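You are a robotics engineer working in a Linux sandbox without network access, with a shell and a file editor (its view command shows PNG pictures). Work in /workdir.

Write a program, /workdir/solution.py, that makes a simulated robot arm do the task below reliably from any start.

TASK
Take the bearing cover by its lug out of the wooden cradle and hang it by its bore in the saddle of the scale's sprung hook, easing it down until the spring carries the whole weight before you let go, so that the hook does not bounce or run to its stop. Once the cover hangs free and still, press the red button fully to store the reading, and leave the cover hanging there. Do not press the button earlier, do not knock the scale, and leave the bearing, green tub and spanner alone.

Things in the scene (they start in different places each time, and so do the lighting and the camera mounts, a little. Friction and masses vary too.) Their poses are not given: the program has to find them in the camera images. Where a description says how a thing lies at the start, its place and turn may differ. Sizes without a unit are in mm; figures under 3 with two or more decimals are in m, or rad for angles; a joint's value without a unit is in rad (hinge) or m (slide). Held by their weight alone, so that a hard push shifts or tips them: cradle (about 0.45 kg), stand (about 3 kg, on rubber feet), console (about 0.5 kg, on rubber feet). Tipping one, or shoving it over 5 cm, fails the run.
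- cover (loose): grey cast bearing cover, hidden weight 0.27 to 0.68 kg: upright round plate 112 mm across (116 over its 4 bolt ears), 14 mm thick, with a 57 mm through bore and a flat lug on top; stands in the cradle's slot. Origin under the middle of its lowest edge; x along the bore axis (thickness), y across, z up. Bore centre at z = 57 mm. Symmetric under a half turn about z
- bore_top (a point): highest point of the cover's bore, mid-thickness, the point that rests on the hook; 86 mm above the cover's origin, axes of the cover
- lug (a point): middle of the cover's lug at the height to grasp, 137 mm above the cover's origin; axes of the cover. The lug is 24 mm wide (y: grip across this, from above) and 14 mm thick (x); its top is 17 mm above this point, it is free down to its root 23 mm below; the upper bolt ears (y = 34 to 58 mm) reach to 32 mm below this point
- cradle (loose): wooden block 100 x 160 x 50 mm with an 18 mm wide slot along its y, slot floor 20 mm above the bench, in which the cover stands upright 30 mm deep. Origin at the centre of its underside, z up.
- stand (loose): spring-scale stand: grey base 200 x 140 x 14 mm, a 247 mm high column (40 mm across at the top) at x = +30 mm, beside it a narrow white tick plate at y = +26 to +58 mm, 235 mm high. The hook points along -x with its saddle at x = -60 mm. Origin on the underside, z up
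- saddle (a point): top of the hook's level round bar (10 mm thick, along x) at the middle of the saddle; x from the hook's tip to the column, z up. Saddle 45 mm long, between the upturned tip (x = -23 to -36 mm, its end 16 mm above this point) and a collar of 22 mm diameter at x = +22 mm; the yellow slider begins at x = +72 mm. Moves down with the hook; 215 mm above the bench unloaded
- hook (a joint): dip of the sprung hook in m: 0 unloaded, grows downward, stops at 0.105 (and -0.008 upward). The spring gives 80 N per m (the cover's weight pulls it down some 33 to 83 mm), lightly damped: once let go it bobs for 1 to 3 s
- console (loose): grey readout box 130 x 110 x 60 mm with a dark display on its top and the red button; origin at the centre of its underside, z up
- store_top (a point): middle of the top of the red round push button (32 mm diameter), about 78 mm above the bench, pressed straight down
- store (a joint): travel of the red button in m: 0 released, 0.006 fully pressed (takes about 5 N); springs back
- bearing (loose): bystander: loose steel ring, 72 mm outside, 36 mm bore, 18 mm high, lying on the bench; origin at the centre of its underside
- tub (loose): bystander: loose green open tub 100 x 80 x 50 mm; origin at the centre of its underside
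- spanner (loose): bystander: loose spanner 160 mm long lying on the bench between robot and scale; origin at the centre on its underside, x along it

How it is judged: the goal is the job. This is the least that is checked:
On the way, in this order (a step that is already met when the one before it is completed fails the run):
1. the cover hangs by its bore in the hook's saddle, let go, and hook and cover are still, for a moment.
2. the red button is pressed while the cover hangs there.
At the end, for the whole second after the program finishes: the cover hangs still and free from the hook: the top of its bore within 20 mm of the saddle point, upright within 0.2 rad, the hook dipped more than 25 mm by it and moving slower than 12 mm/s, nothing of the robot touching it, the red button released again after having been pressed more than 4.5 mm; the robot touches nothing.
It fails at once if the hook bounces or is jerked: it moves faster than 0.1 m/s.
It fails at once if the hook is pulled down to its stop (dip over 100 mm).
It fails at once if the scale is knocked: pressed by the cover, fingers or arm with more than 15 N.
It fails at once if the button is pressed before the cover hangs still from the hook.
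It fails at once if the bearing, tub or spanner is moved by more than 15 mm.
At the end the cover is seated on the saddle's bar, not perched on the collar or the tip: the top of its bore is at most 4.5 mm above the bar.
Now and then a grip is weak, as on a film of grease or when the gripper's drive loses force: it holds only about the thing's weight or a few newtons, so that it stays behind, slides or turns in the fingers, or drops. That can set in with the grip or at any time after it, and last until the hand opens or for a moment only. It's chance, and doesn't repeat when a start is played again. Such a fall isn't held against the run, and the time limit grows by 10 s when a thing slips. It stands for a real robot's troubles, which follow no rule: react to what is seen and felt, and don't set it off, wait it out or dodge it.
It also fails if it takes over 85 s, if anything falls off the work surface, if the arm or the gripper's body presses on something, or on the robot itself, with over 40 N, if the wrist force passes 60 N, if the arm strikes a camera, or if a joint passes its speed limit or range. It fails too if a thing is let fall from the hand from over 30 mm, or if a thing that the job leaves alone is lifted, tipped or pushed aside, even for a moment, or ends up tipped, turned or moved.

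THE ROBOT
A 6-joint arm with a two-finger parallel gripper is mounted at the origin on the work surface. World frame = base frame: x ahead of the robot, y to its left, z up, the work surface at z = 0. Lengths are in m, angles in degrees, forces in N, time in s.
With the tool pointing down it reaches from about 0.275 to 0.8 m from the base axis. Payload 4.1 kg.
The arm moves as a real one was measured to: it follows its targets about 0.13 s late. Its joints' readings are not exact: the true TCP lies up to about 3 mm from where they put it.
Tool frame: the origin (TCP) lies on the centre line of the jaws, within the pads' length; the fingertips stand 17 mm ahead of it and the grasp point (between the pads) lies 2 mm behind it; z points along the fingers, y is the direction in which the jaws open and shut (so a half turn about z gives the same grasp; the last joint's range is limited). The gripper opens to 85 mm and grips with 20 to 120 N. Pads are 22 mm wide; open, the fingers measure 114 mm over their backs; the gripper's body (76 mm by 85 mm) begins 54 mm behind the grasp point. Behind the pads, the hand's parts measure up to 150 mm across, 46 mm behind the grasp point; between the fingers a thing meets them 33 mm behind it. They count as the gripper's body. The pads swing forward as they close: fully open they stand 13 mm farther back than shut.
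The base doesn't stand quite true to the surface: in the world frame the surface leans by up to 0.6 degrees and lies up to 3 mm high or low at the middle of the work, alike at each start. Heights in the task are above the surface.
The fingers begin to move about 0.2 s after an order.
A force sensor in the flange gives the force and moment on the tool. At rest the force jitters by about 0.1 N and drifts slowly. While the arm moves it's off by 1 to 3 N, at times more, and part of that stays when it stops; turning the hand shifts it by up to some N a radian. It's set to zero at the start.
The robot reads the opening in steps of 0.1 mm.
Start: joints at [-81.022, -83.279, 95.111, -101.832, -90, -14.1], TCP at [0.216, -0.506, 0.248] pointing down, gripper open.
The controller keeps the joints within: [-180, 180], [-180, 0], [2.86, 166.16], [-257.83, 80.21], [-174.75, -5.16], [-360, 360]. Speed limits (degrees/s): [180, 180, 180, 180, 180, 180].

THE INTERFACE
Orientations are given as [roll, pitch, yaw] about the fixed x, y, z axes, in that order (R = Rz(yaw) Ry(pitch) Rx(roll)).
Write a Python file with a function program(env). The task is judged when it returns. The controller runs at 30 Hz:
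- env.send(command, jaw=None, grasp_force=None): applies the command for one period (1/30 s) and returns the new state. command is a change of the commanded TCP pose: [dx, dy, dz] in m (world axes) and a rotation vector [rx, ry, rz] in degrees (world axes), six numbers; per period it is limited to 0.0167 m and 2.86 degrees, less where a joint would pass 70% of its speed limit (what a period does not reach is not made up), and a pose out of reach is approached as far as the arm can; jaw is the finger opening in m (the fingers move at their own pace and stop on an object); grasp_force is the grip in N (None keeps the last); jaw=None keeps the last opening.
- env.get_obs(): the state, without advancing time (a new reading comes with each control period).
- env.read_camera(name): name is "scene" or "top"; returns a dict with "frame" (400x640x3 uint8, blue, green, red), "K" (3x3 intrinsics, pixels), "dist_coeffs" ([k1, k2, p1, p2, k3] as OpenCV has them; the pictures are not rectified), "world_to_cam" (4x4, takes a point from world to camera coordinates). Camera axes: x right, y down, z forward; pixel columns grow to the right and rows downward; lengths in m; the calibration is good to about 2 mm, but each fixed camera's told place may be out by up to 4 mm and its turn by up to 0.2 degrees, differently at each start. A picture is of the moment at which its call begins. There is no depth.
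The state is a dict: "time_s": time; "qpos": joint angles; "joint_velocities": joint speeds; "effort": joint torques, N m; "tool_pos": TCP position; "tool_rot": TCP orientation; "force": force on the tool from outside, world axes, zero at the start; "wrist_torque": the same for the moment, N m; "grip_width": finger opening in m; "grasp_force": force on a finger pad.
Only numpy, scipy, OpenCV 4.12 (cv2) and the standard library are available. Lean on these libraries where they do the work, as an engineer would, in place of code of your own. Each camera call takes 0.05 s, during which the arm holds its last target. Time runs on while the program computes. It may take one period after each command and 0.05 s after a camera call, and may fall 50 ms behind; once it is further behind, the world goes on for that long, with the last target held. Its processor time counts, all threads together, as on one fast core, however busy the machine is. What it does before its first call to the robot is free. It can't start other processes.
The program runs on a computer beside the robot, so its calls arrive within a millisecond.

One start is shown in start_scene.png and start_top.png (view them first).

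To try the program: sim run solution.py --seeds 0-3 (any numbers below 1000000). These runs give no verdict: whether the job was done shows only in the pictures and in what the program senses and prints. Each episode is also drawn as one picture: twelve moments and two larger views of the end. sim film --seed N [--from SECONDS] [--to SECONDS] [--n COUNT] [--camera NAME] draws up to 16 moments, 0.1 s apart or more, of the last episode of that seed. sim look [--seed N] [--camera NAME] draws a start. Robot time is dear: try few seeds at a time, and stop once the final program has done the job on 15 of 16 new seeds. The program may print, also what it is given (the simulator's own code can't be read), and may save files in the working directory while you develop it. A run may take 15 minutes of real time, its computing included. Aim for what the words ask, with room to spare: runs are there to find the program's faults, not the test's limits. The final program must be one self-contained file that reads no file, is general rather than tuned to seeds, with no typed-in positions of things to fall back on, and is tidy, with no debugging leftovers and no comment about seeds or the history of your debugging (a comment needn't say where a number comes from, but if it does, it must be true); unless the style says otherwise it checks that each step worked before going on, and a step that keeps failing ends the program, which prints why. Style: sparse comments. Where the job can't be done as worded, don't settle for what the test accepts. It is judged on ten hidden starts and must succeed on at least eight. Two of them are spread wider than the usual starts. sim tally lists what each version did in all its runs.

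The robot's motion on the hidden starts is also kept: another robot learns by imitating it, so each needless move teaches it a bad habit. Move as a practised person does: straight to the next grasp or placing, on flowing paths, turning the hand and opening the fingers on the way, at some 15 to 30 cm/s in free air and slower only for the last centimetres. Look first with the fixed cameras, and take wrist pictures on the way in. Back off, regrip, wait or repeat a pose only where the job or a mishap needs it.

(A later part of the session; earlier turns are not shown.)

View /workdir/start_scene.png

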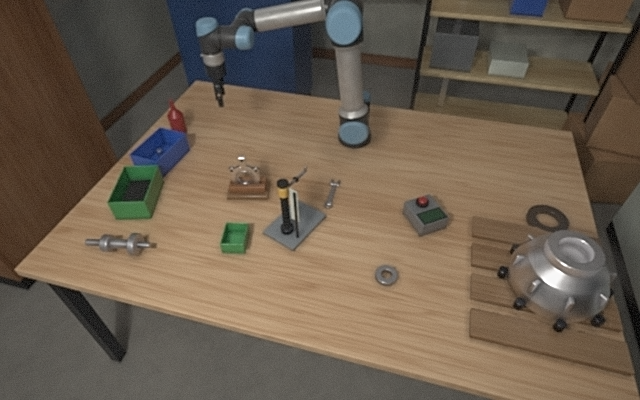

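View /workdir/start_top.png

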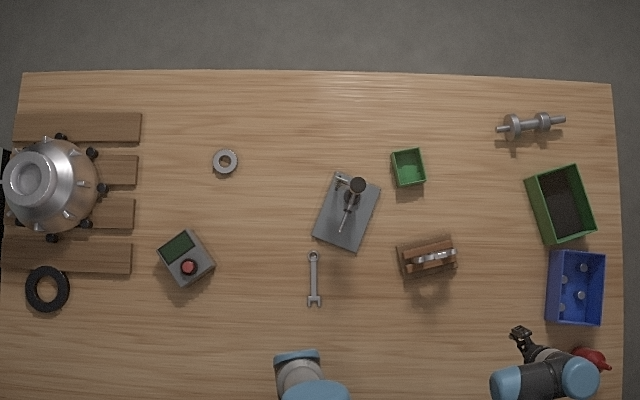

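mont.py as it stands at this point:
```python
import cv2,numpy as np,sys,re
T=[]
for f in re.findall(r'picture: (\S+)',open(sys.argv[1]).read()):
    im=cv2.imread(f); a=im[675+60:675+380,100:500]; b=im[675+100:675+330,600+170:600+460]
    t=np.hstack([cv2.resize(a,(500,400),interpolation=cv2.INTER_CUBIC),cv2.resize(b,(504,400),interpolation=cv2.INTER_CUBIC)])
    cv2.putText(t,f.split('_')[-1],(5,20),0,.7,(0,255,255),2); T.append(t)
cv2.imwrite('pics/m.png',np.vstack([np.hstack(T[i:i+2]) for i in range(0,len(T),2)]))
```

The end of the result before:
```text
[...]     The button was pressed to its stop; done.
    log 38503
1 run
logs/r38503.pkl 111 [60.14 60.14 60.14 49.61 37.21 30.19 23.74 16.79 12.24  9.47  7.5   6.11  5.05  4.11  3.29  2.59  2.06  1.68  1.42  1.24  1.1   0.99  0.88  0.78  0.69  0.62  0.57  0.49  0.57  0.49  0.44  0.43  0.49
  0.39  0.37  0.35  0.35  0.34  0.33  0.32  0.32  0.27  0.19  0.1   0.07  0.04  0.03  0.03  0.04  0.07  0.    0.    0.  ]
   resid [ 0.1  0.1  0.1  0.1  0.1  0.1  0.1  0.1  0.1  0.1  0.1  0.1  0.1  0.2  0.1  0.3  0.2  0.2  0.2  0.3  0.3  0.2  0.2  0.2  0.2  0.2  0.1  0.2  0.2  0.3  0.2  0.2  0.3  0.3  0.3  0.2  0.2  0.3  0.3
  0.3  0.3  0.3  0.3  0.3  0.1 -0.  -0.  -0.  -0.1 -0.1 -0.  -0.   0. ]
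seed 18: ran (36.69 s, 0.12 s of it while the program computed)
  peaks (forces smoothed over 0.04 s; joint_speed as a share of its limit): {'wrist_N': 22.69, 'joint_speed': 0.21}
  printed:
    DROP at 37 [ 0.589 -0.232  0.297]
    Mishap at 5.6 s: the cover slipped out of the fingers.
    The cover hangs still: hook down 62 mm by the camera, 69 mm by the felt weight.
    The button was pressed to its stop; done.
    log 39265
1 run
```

```bash
cd /workdir; sim run solution.py --seeds 200-207 | tee f1.txt | grep -v -e drawn -e printed; python3 mont.py f1.txt; cp pics/m.png pics/m1.png; sim run solution.py --seeds 208-215 | tee f2.txt | grep -v -e drawn -e printed; python3 mont.py f2.txt
```

View /workdir/pics/m1.png

View /workdir/pics/m.png

```text
seed 200: ran (21.36 s, 0.12 s of it while the program computed)
  peaks (forces smoothed over 0.04 s; joint_speed as a share of its limit): {'wrist_N': 17.46, 'joint_speed': 0.23}
    The cover hangs still: hook down 40 mm by the camera, 43 mm by the felt weight.
    The button was pressed to its stop; done.
seed 201: ran (19.52 s, 0.12 s of it while the program computed)
  peaks (forces smoothed over 0.04 s; joint_speed as a share of its limit): {'wrist_N': 19.27, 'joint_speed': 0.26}
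    The cover hangs still: hook down 44 mm by the camera, 43 mm by the felt weight.
    The button was pressed to its stop; done.
seed 202: ran (20.77 s, 0.14 s of it while the program computed)
  peaks (forces smoothed over 0.04 s; joint_speed as a share of its limit): {'wrist_N': 14.73, 'joint_speed': 0.2}
    The cover hangs still: hook down 75 mm by the camera, 76 mm by the felt weight.
    The button was pressed to its stop; done.
seed 203: ran (21.48 s, 0.15 s of it while the program computed)
  peaks (forces smoothed over 0.04 s; joint_speed as a share of its limit): {'wrist_N': 15.91, 'joint_speed': 0.22}
    The cover hangs still: hook down 59 mm by the camera, 62 mm by the felt weight.
    The button was pressed to its stop; done.
seed 204: ran (21.94 s, 0.14 s of it while the program computed)
  peaks (forces smoothed over 0.04 s; joint_speed as a share of its limit): {'wrist_N': 15.82, 'joint_speed': 0.24}
    Mishap at 5.3 s: the grip is weak.
    The cover hangs still: hook down 51 mm by the camera, 57 mm by the felt weight.
    The button was pressed to its stop; done.
seed 205: ran (20.46 s, 0.12 s of it while the program computed)
  peaks (forces smoothed over 0.04 s; joint_speed as a share of its limit): {'wrist_N': 15.28, 'joint_speed': 0.22}
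    The cover hangs still: hook down 33 mm by the camera, 35 mm by the felt weight.
    The button was pressed to its stop; done.
seed 206: ran (21.28 s, 0.12 s of it while the program computed)
  peaks (forces smoothed over 0.04 s; joint_speed as a share of its limit): {'wrist_N': 18.08, 'joint_speed': 0.2}
    The cover hangs still: hook down 82 mm by the camera, 83 mm by the felt weight.
    The button was pressed to its stop; done.
seed 207: ran (20.09 s, 0.12 s of it while the program computed)
  peaks (forces smoothed over 0.04 s; joint_speed as a share of its limit): {'wrist_N': 18.07, 'joint_speed': 0.23}
    The cover hangs still: hook down 38 mm by the camera, 41 mm by the felt weight.
    The button was pressed to its stop; done.
8 run
seed 208: ran (18.89 s, 0.12 s of it while the program computed)
  peaks (forces smoothed over 0.04 s; joint_speed as a share of its limit): {'wrist_N': 17.36, 'joint_speed': 0.5}
    The cover hangs still: hook down 76 mm by the camera, 80 mm by the felt weight.
    The button was pressed to its stop; done.
seed 209: ran (19.39 s, 0.12 s of it while the program computed)
  peaks (forces smoothed over 0.04 s; joint_speed as a share of its limit): {'wrist_N': 15.7, 'joint_speed': 0.19}
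    The cover hangs still: hook down 38 mm by the camera, 43 mm by the felt weight.
    The button was pressed to its stop; done.
seed 210: ran (20.93 s, 0.13 s of it while the program computed)
  peaks (forces smoothed over 0.04 s; joint_speed as a share of its limit): {'wrist_N': 17.5, 'joint_speed': 0.22}
    Mishap at 3.8 s: the grip is weak.
    The cover hangs still: hook down 37 mm by the camera, 37 mm by the felt weight.
    The button was pressed to its stop; done.
seed 211: ran (22.22 s, 0.12 s of it while the program computed)
  peaks (forces smoothed over 0.04 s; joint_speed as a share of its limit): {'wrist_N': 21.2, 'joint_speed': 0.24}
    The cover hangs still: hook down 81 mm by the camera, 83 mm by the felt weight.
    The button was pressed to its stop; done.
seed 212: ran (22.17 s, 0.12 s of it while the program computed)
  peaks (forces smoothed over 0.04 s; joint_speed as a share of its limit): {'wrist_N': 16.79, 'joint_speed': 0.19}
    Mishap at 3.3 s: the grip is weak.
    The cover hangs still: hook down 69 mm by the camera, 77 mm by the felt weight.
    The button was pressed to its stop; done.
seed 213: ran (19.62 s, 0.12 s of it while the program computed)
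  peaks (forces smoothed over 0.04 s; joint_speed as a share of its limit): {'wrist_N': 15.34, 'joint_speed': 0.19}
    The cover hangs still: hook down 44 mm by the camera, 48 mm by the felt weight.
    The button was pressed to its stop; done.
seed 214: ran (21.42 s, 0.12 s of it while the program computed)
  peaks (forces smoothed over 0.04 s; joint_speed as a share of its limit): {'wrist_N': 14.14, 'joint_speed': 0.21}
    The cover hangs still: hook down 80 mm by the camera, 83 mm by the felt weight.
    The button was pressed to its stop; done.
seed 215: ran (20.42 s, 0.12 s of it while the program computed)
  peaks (forces smoothed over 0.04 s; joint_speed as a share of its limit): {'wrist_N': 15.2, 'joint_speed': 0.21}
    The cover hangs still: hook down 46 mm by the camera, 48 mm by the felt weight.
    The button was pressed to its stop; done.
8 run
```

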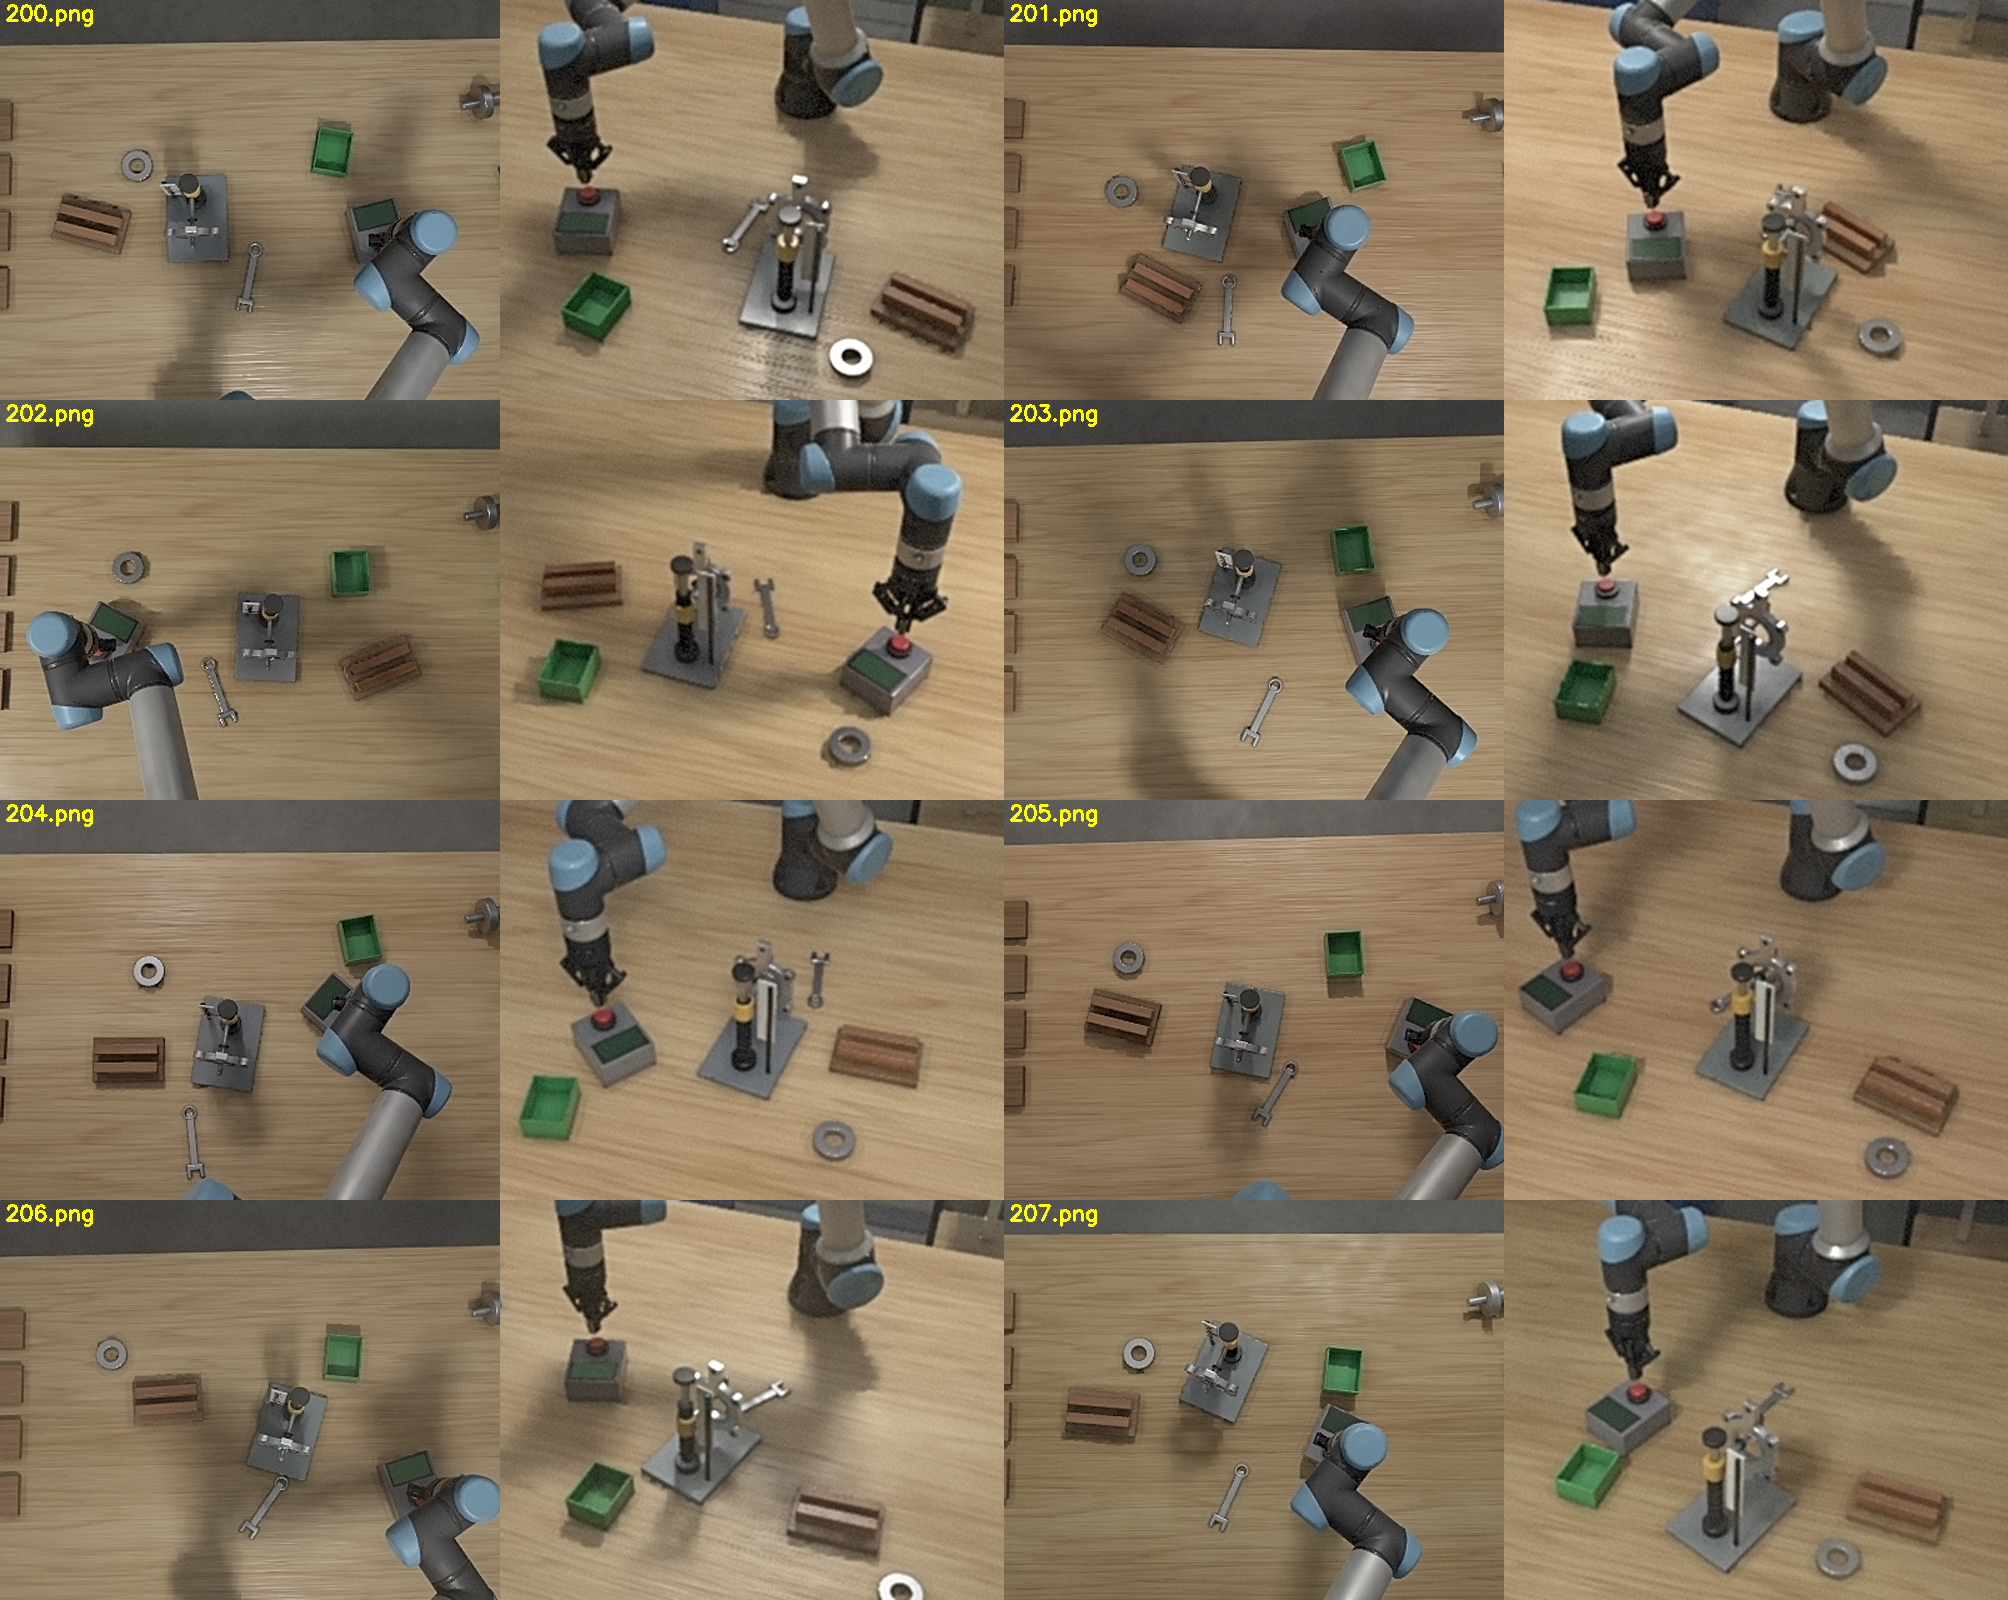

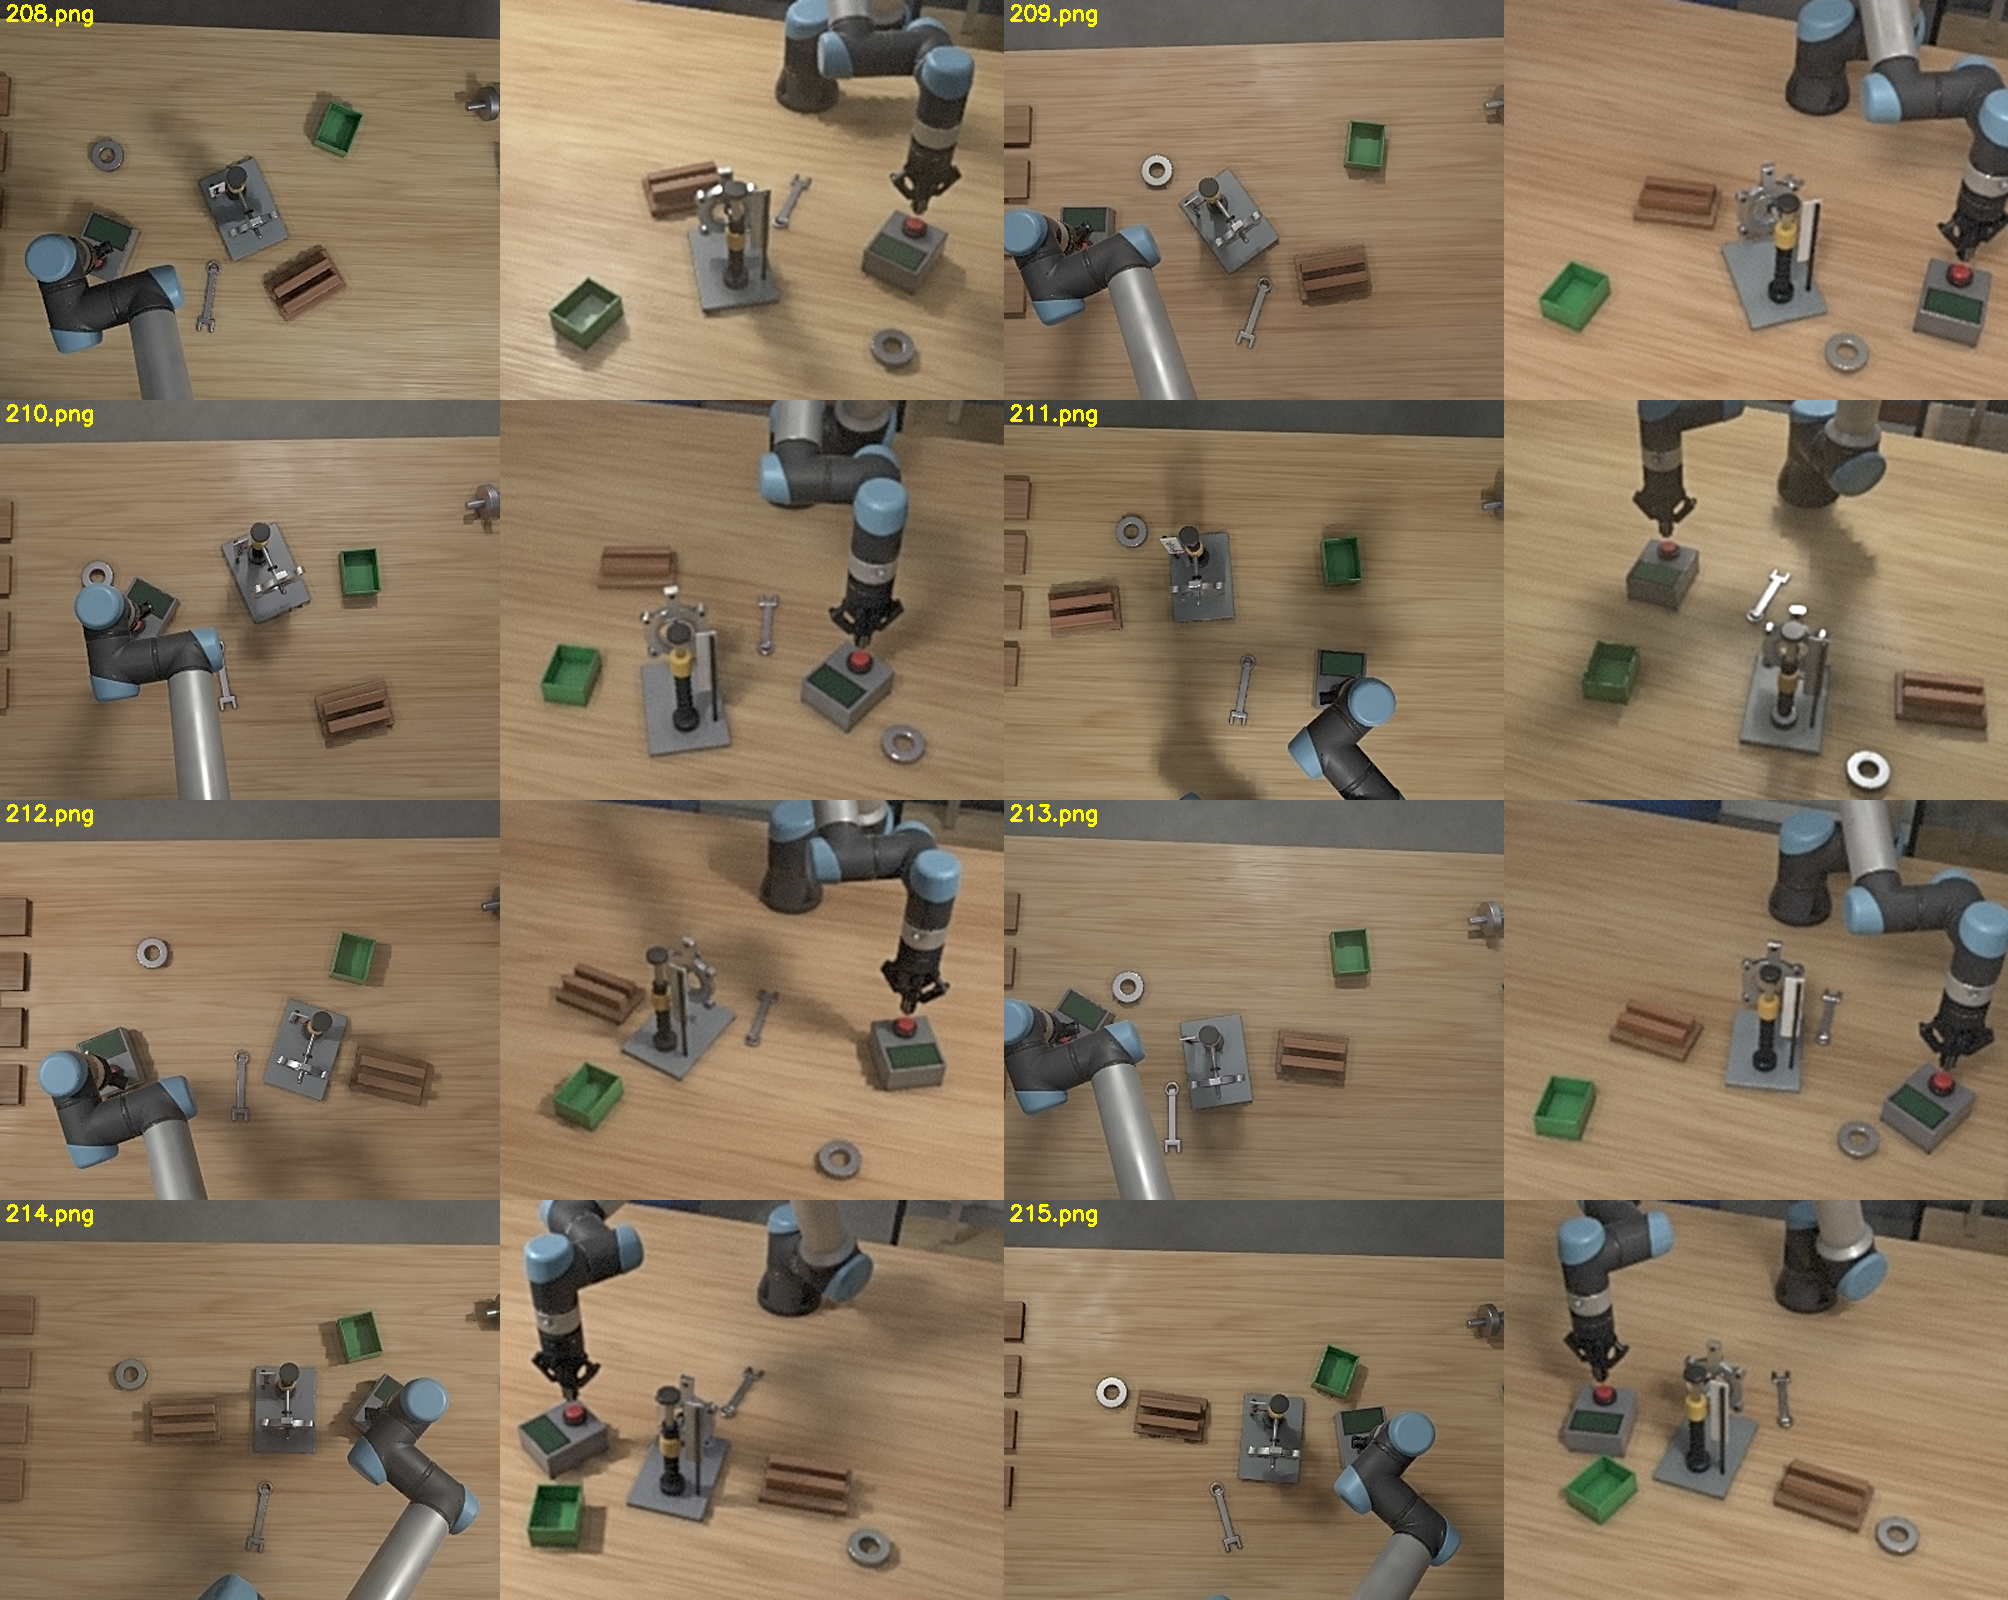

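```bash
cd /workdir; grep -n -i -e DBG -e seed -e 'open(' -e pickle solution.py; grep -n '#' solution.py; wc -l solution.py; sim tally | tail -30
```

```text
13:GRIP_HEIGHT = 0.139        # TCP above the cover's origin
15:HEADROOM = 0.036           # top of the bore above the saddle while it passes the tip
16:OVER_SCALE = 0.295         # TCP height at which the fingers clear the scale
18:WRIST_CAP = 0.293, 0.0375  # blue cap on the tool axis: height above the TCP, radius
21:JAW_STIFFNESS = 58e3       # N of pad force per m of opening, on the high side
22:JAW_LAG = 6                # periods
23:EASING = 5e-6              # jaw step per period for the last newtons of pad force
63:# ---------------------------------------------------------------- vision
298:    reads_high = 0.007  # measured on covers that had not slid
326:# ---------------------------------------------------------------- motion
406:        arm.run(0.17)  # the first order after a full close takes longer to act
423:# ---------------------------------------------------------------- the job
436:        self.overhang = 0.0  # of the held cover, along the tool's x
528:        self.loaded_fz.append(self.arm.fz[-6])  # a little late, which leaves out a cover that is falling
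624:        if self.scale_distance(self.button) < 0.13:  # the hand's narrow side toward the scale
707:        squeeze.ease_to(1)  # the cover swings plumb as it begins to slide, and lands upright
712:        self.overhang = 0.007 * np.cos(flat[2] - arm.goal[3])  # the turning lug works toward one edge of the pads
770 solution.py
versions 1-5: 27 runs
version 6, dev.py: 8 runs, on seeds 12-19; peak wrist force 17 N, highest fall 128 mm, largest shift of a thing to be left alone 60 mm
version 7, dev.py: 3 runs, on seeds 13,17-18; peak wrist force 38 N, highest fall 128 mm, largest shift of a thing to be left alone 8 mm
version 8, dev.py: 4 runs, on seeds 12-13,15,18; peak wrist force 25 N, highest fall 128 mm, largest shift of a thing to be left alone 60 mm
version 9, dev.py: 2 runs, on seeds 12-13; peak wrist force 28 N, highest fall 124 mm, largest shift of a thing to be left alone 0 mm
version 10, dev.py: 1 runs, on seeds 20; peak wrist force 15 N, highest fall 4 mm, largest shift of a thing to be left alone 0 mm
version 11, dev.py: 6 runs, on seeds 21-26; peak wrist force 21 N, highest fall 0 mm, largest shift of a thing to be left alone 0 mm
version 12, solution.py: 16 runs, on seeds 100-115; peak wrist force 22 N, highest fall 0 mm, largest shift of a thing to be left alone 0 mm
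version 13, dev.py: 1 runs, on seeds 101; peak wrist force 18 N, highest fall 0 mm, largest shift of a thing to be left alone 0 mm
version 14, dev.py: 2 runs, on seeds 101,111; peak wrist force 19 N, highest fall 0 mm, largest shift of a thing to be left alone 0 mm
version 15, dev.py: 1 runs, on seeds 111; peak wrist force 19 N, highest fall 0 mm, largest shift of a thing to be left alone 0 mm
version 16, dev.py: 1 runs, on seeds 18; peak wrist force 23 N, highest fall 141 mm, largest shift of a thing to be left alone 0 mm
version 17, solution.py as it stands: 16 runs, on seeds 200-215; peak wrist force 21 N, highest fall 0 mm, largest shift of a thing to be left alone 0 mm
```

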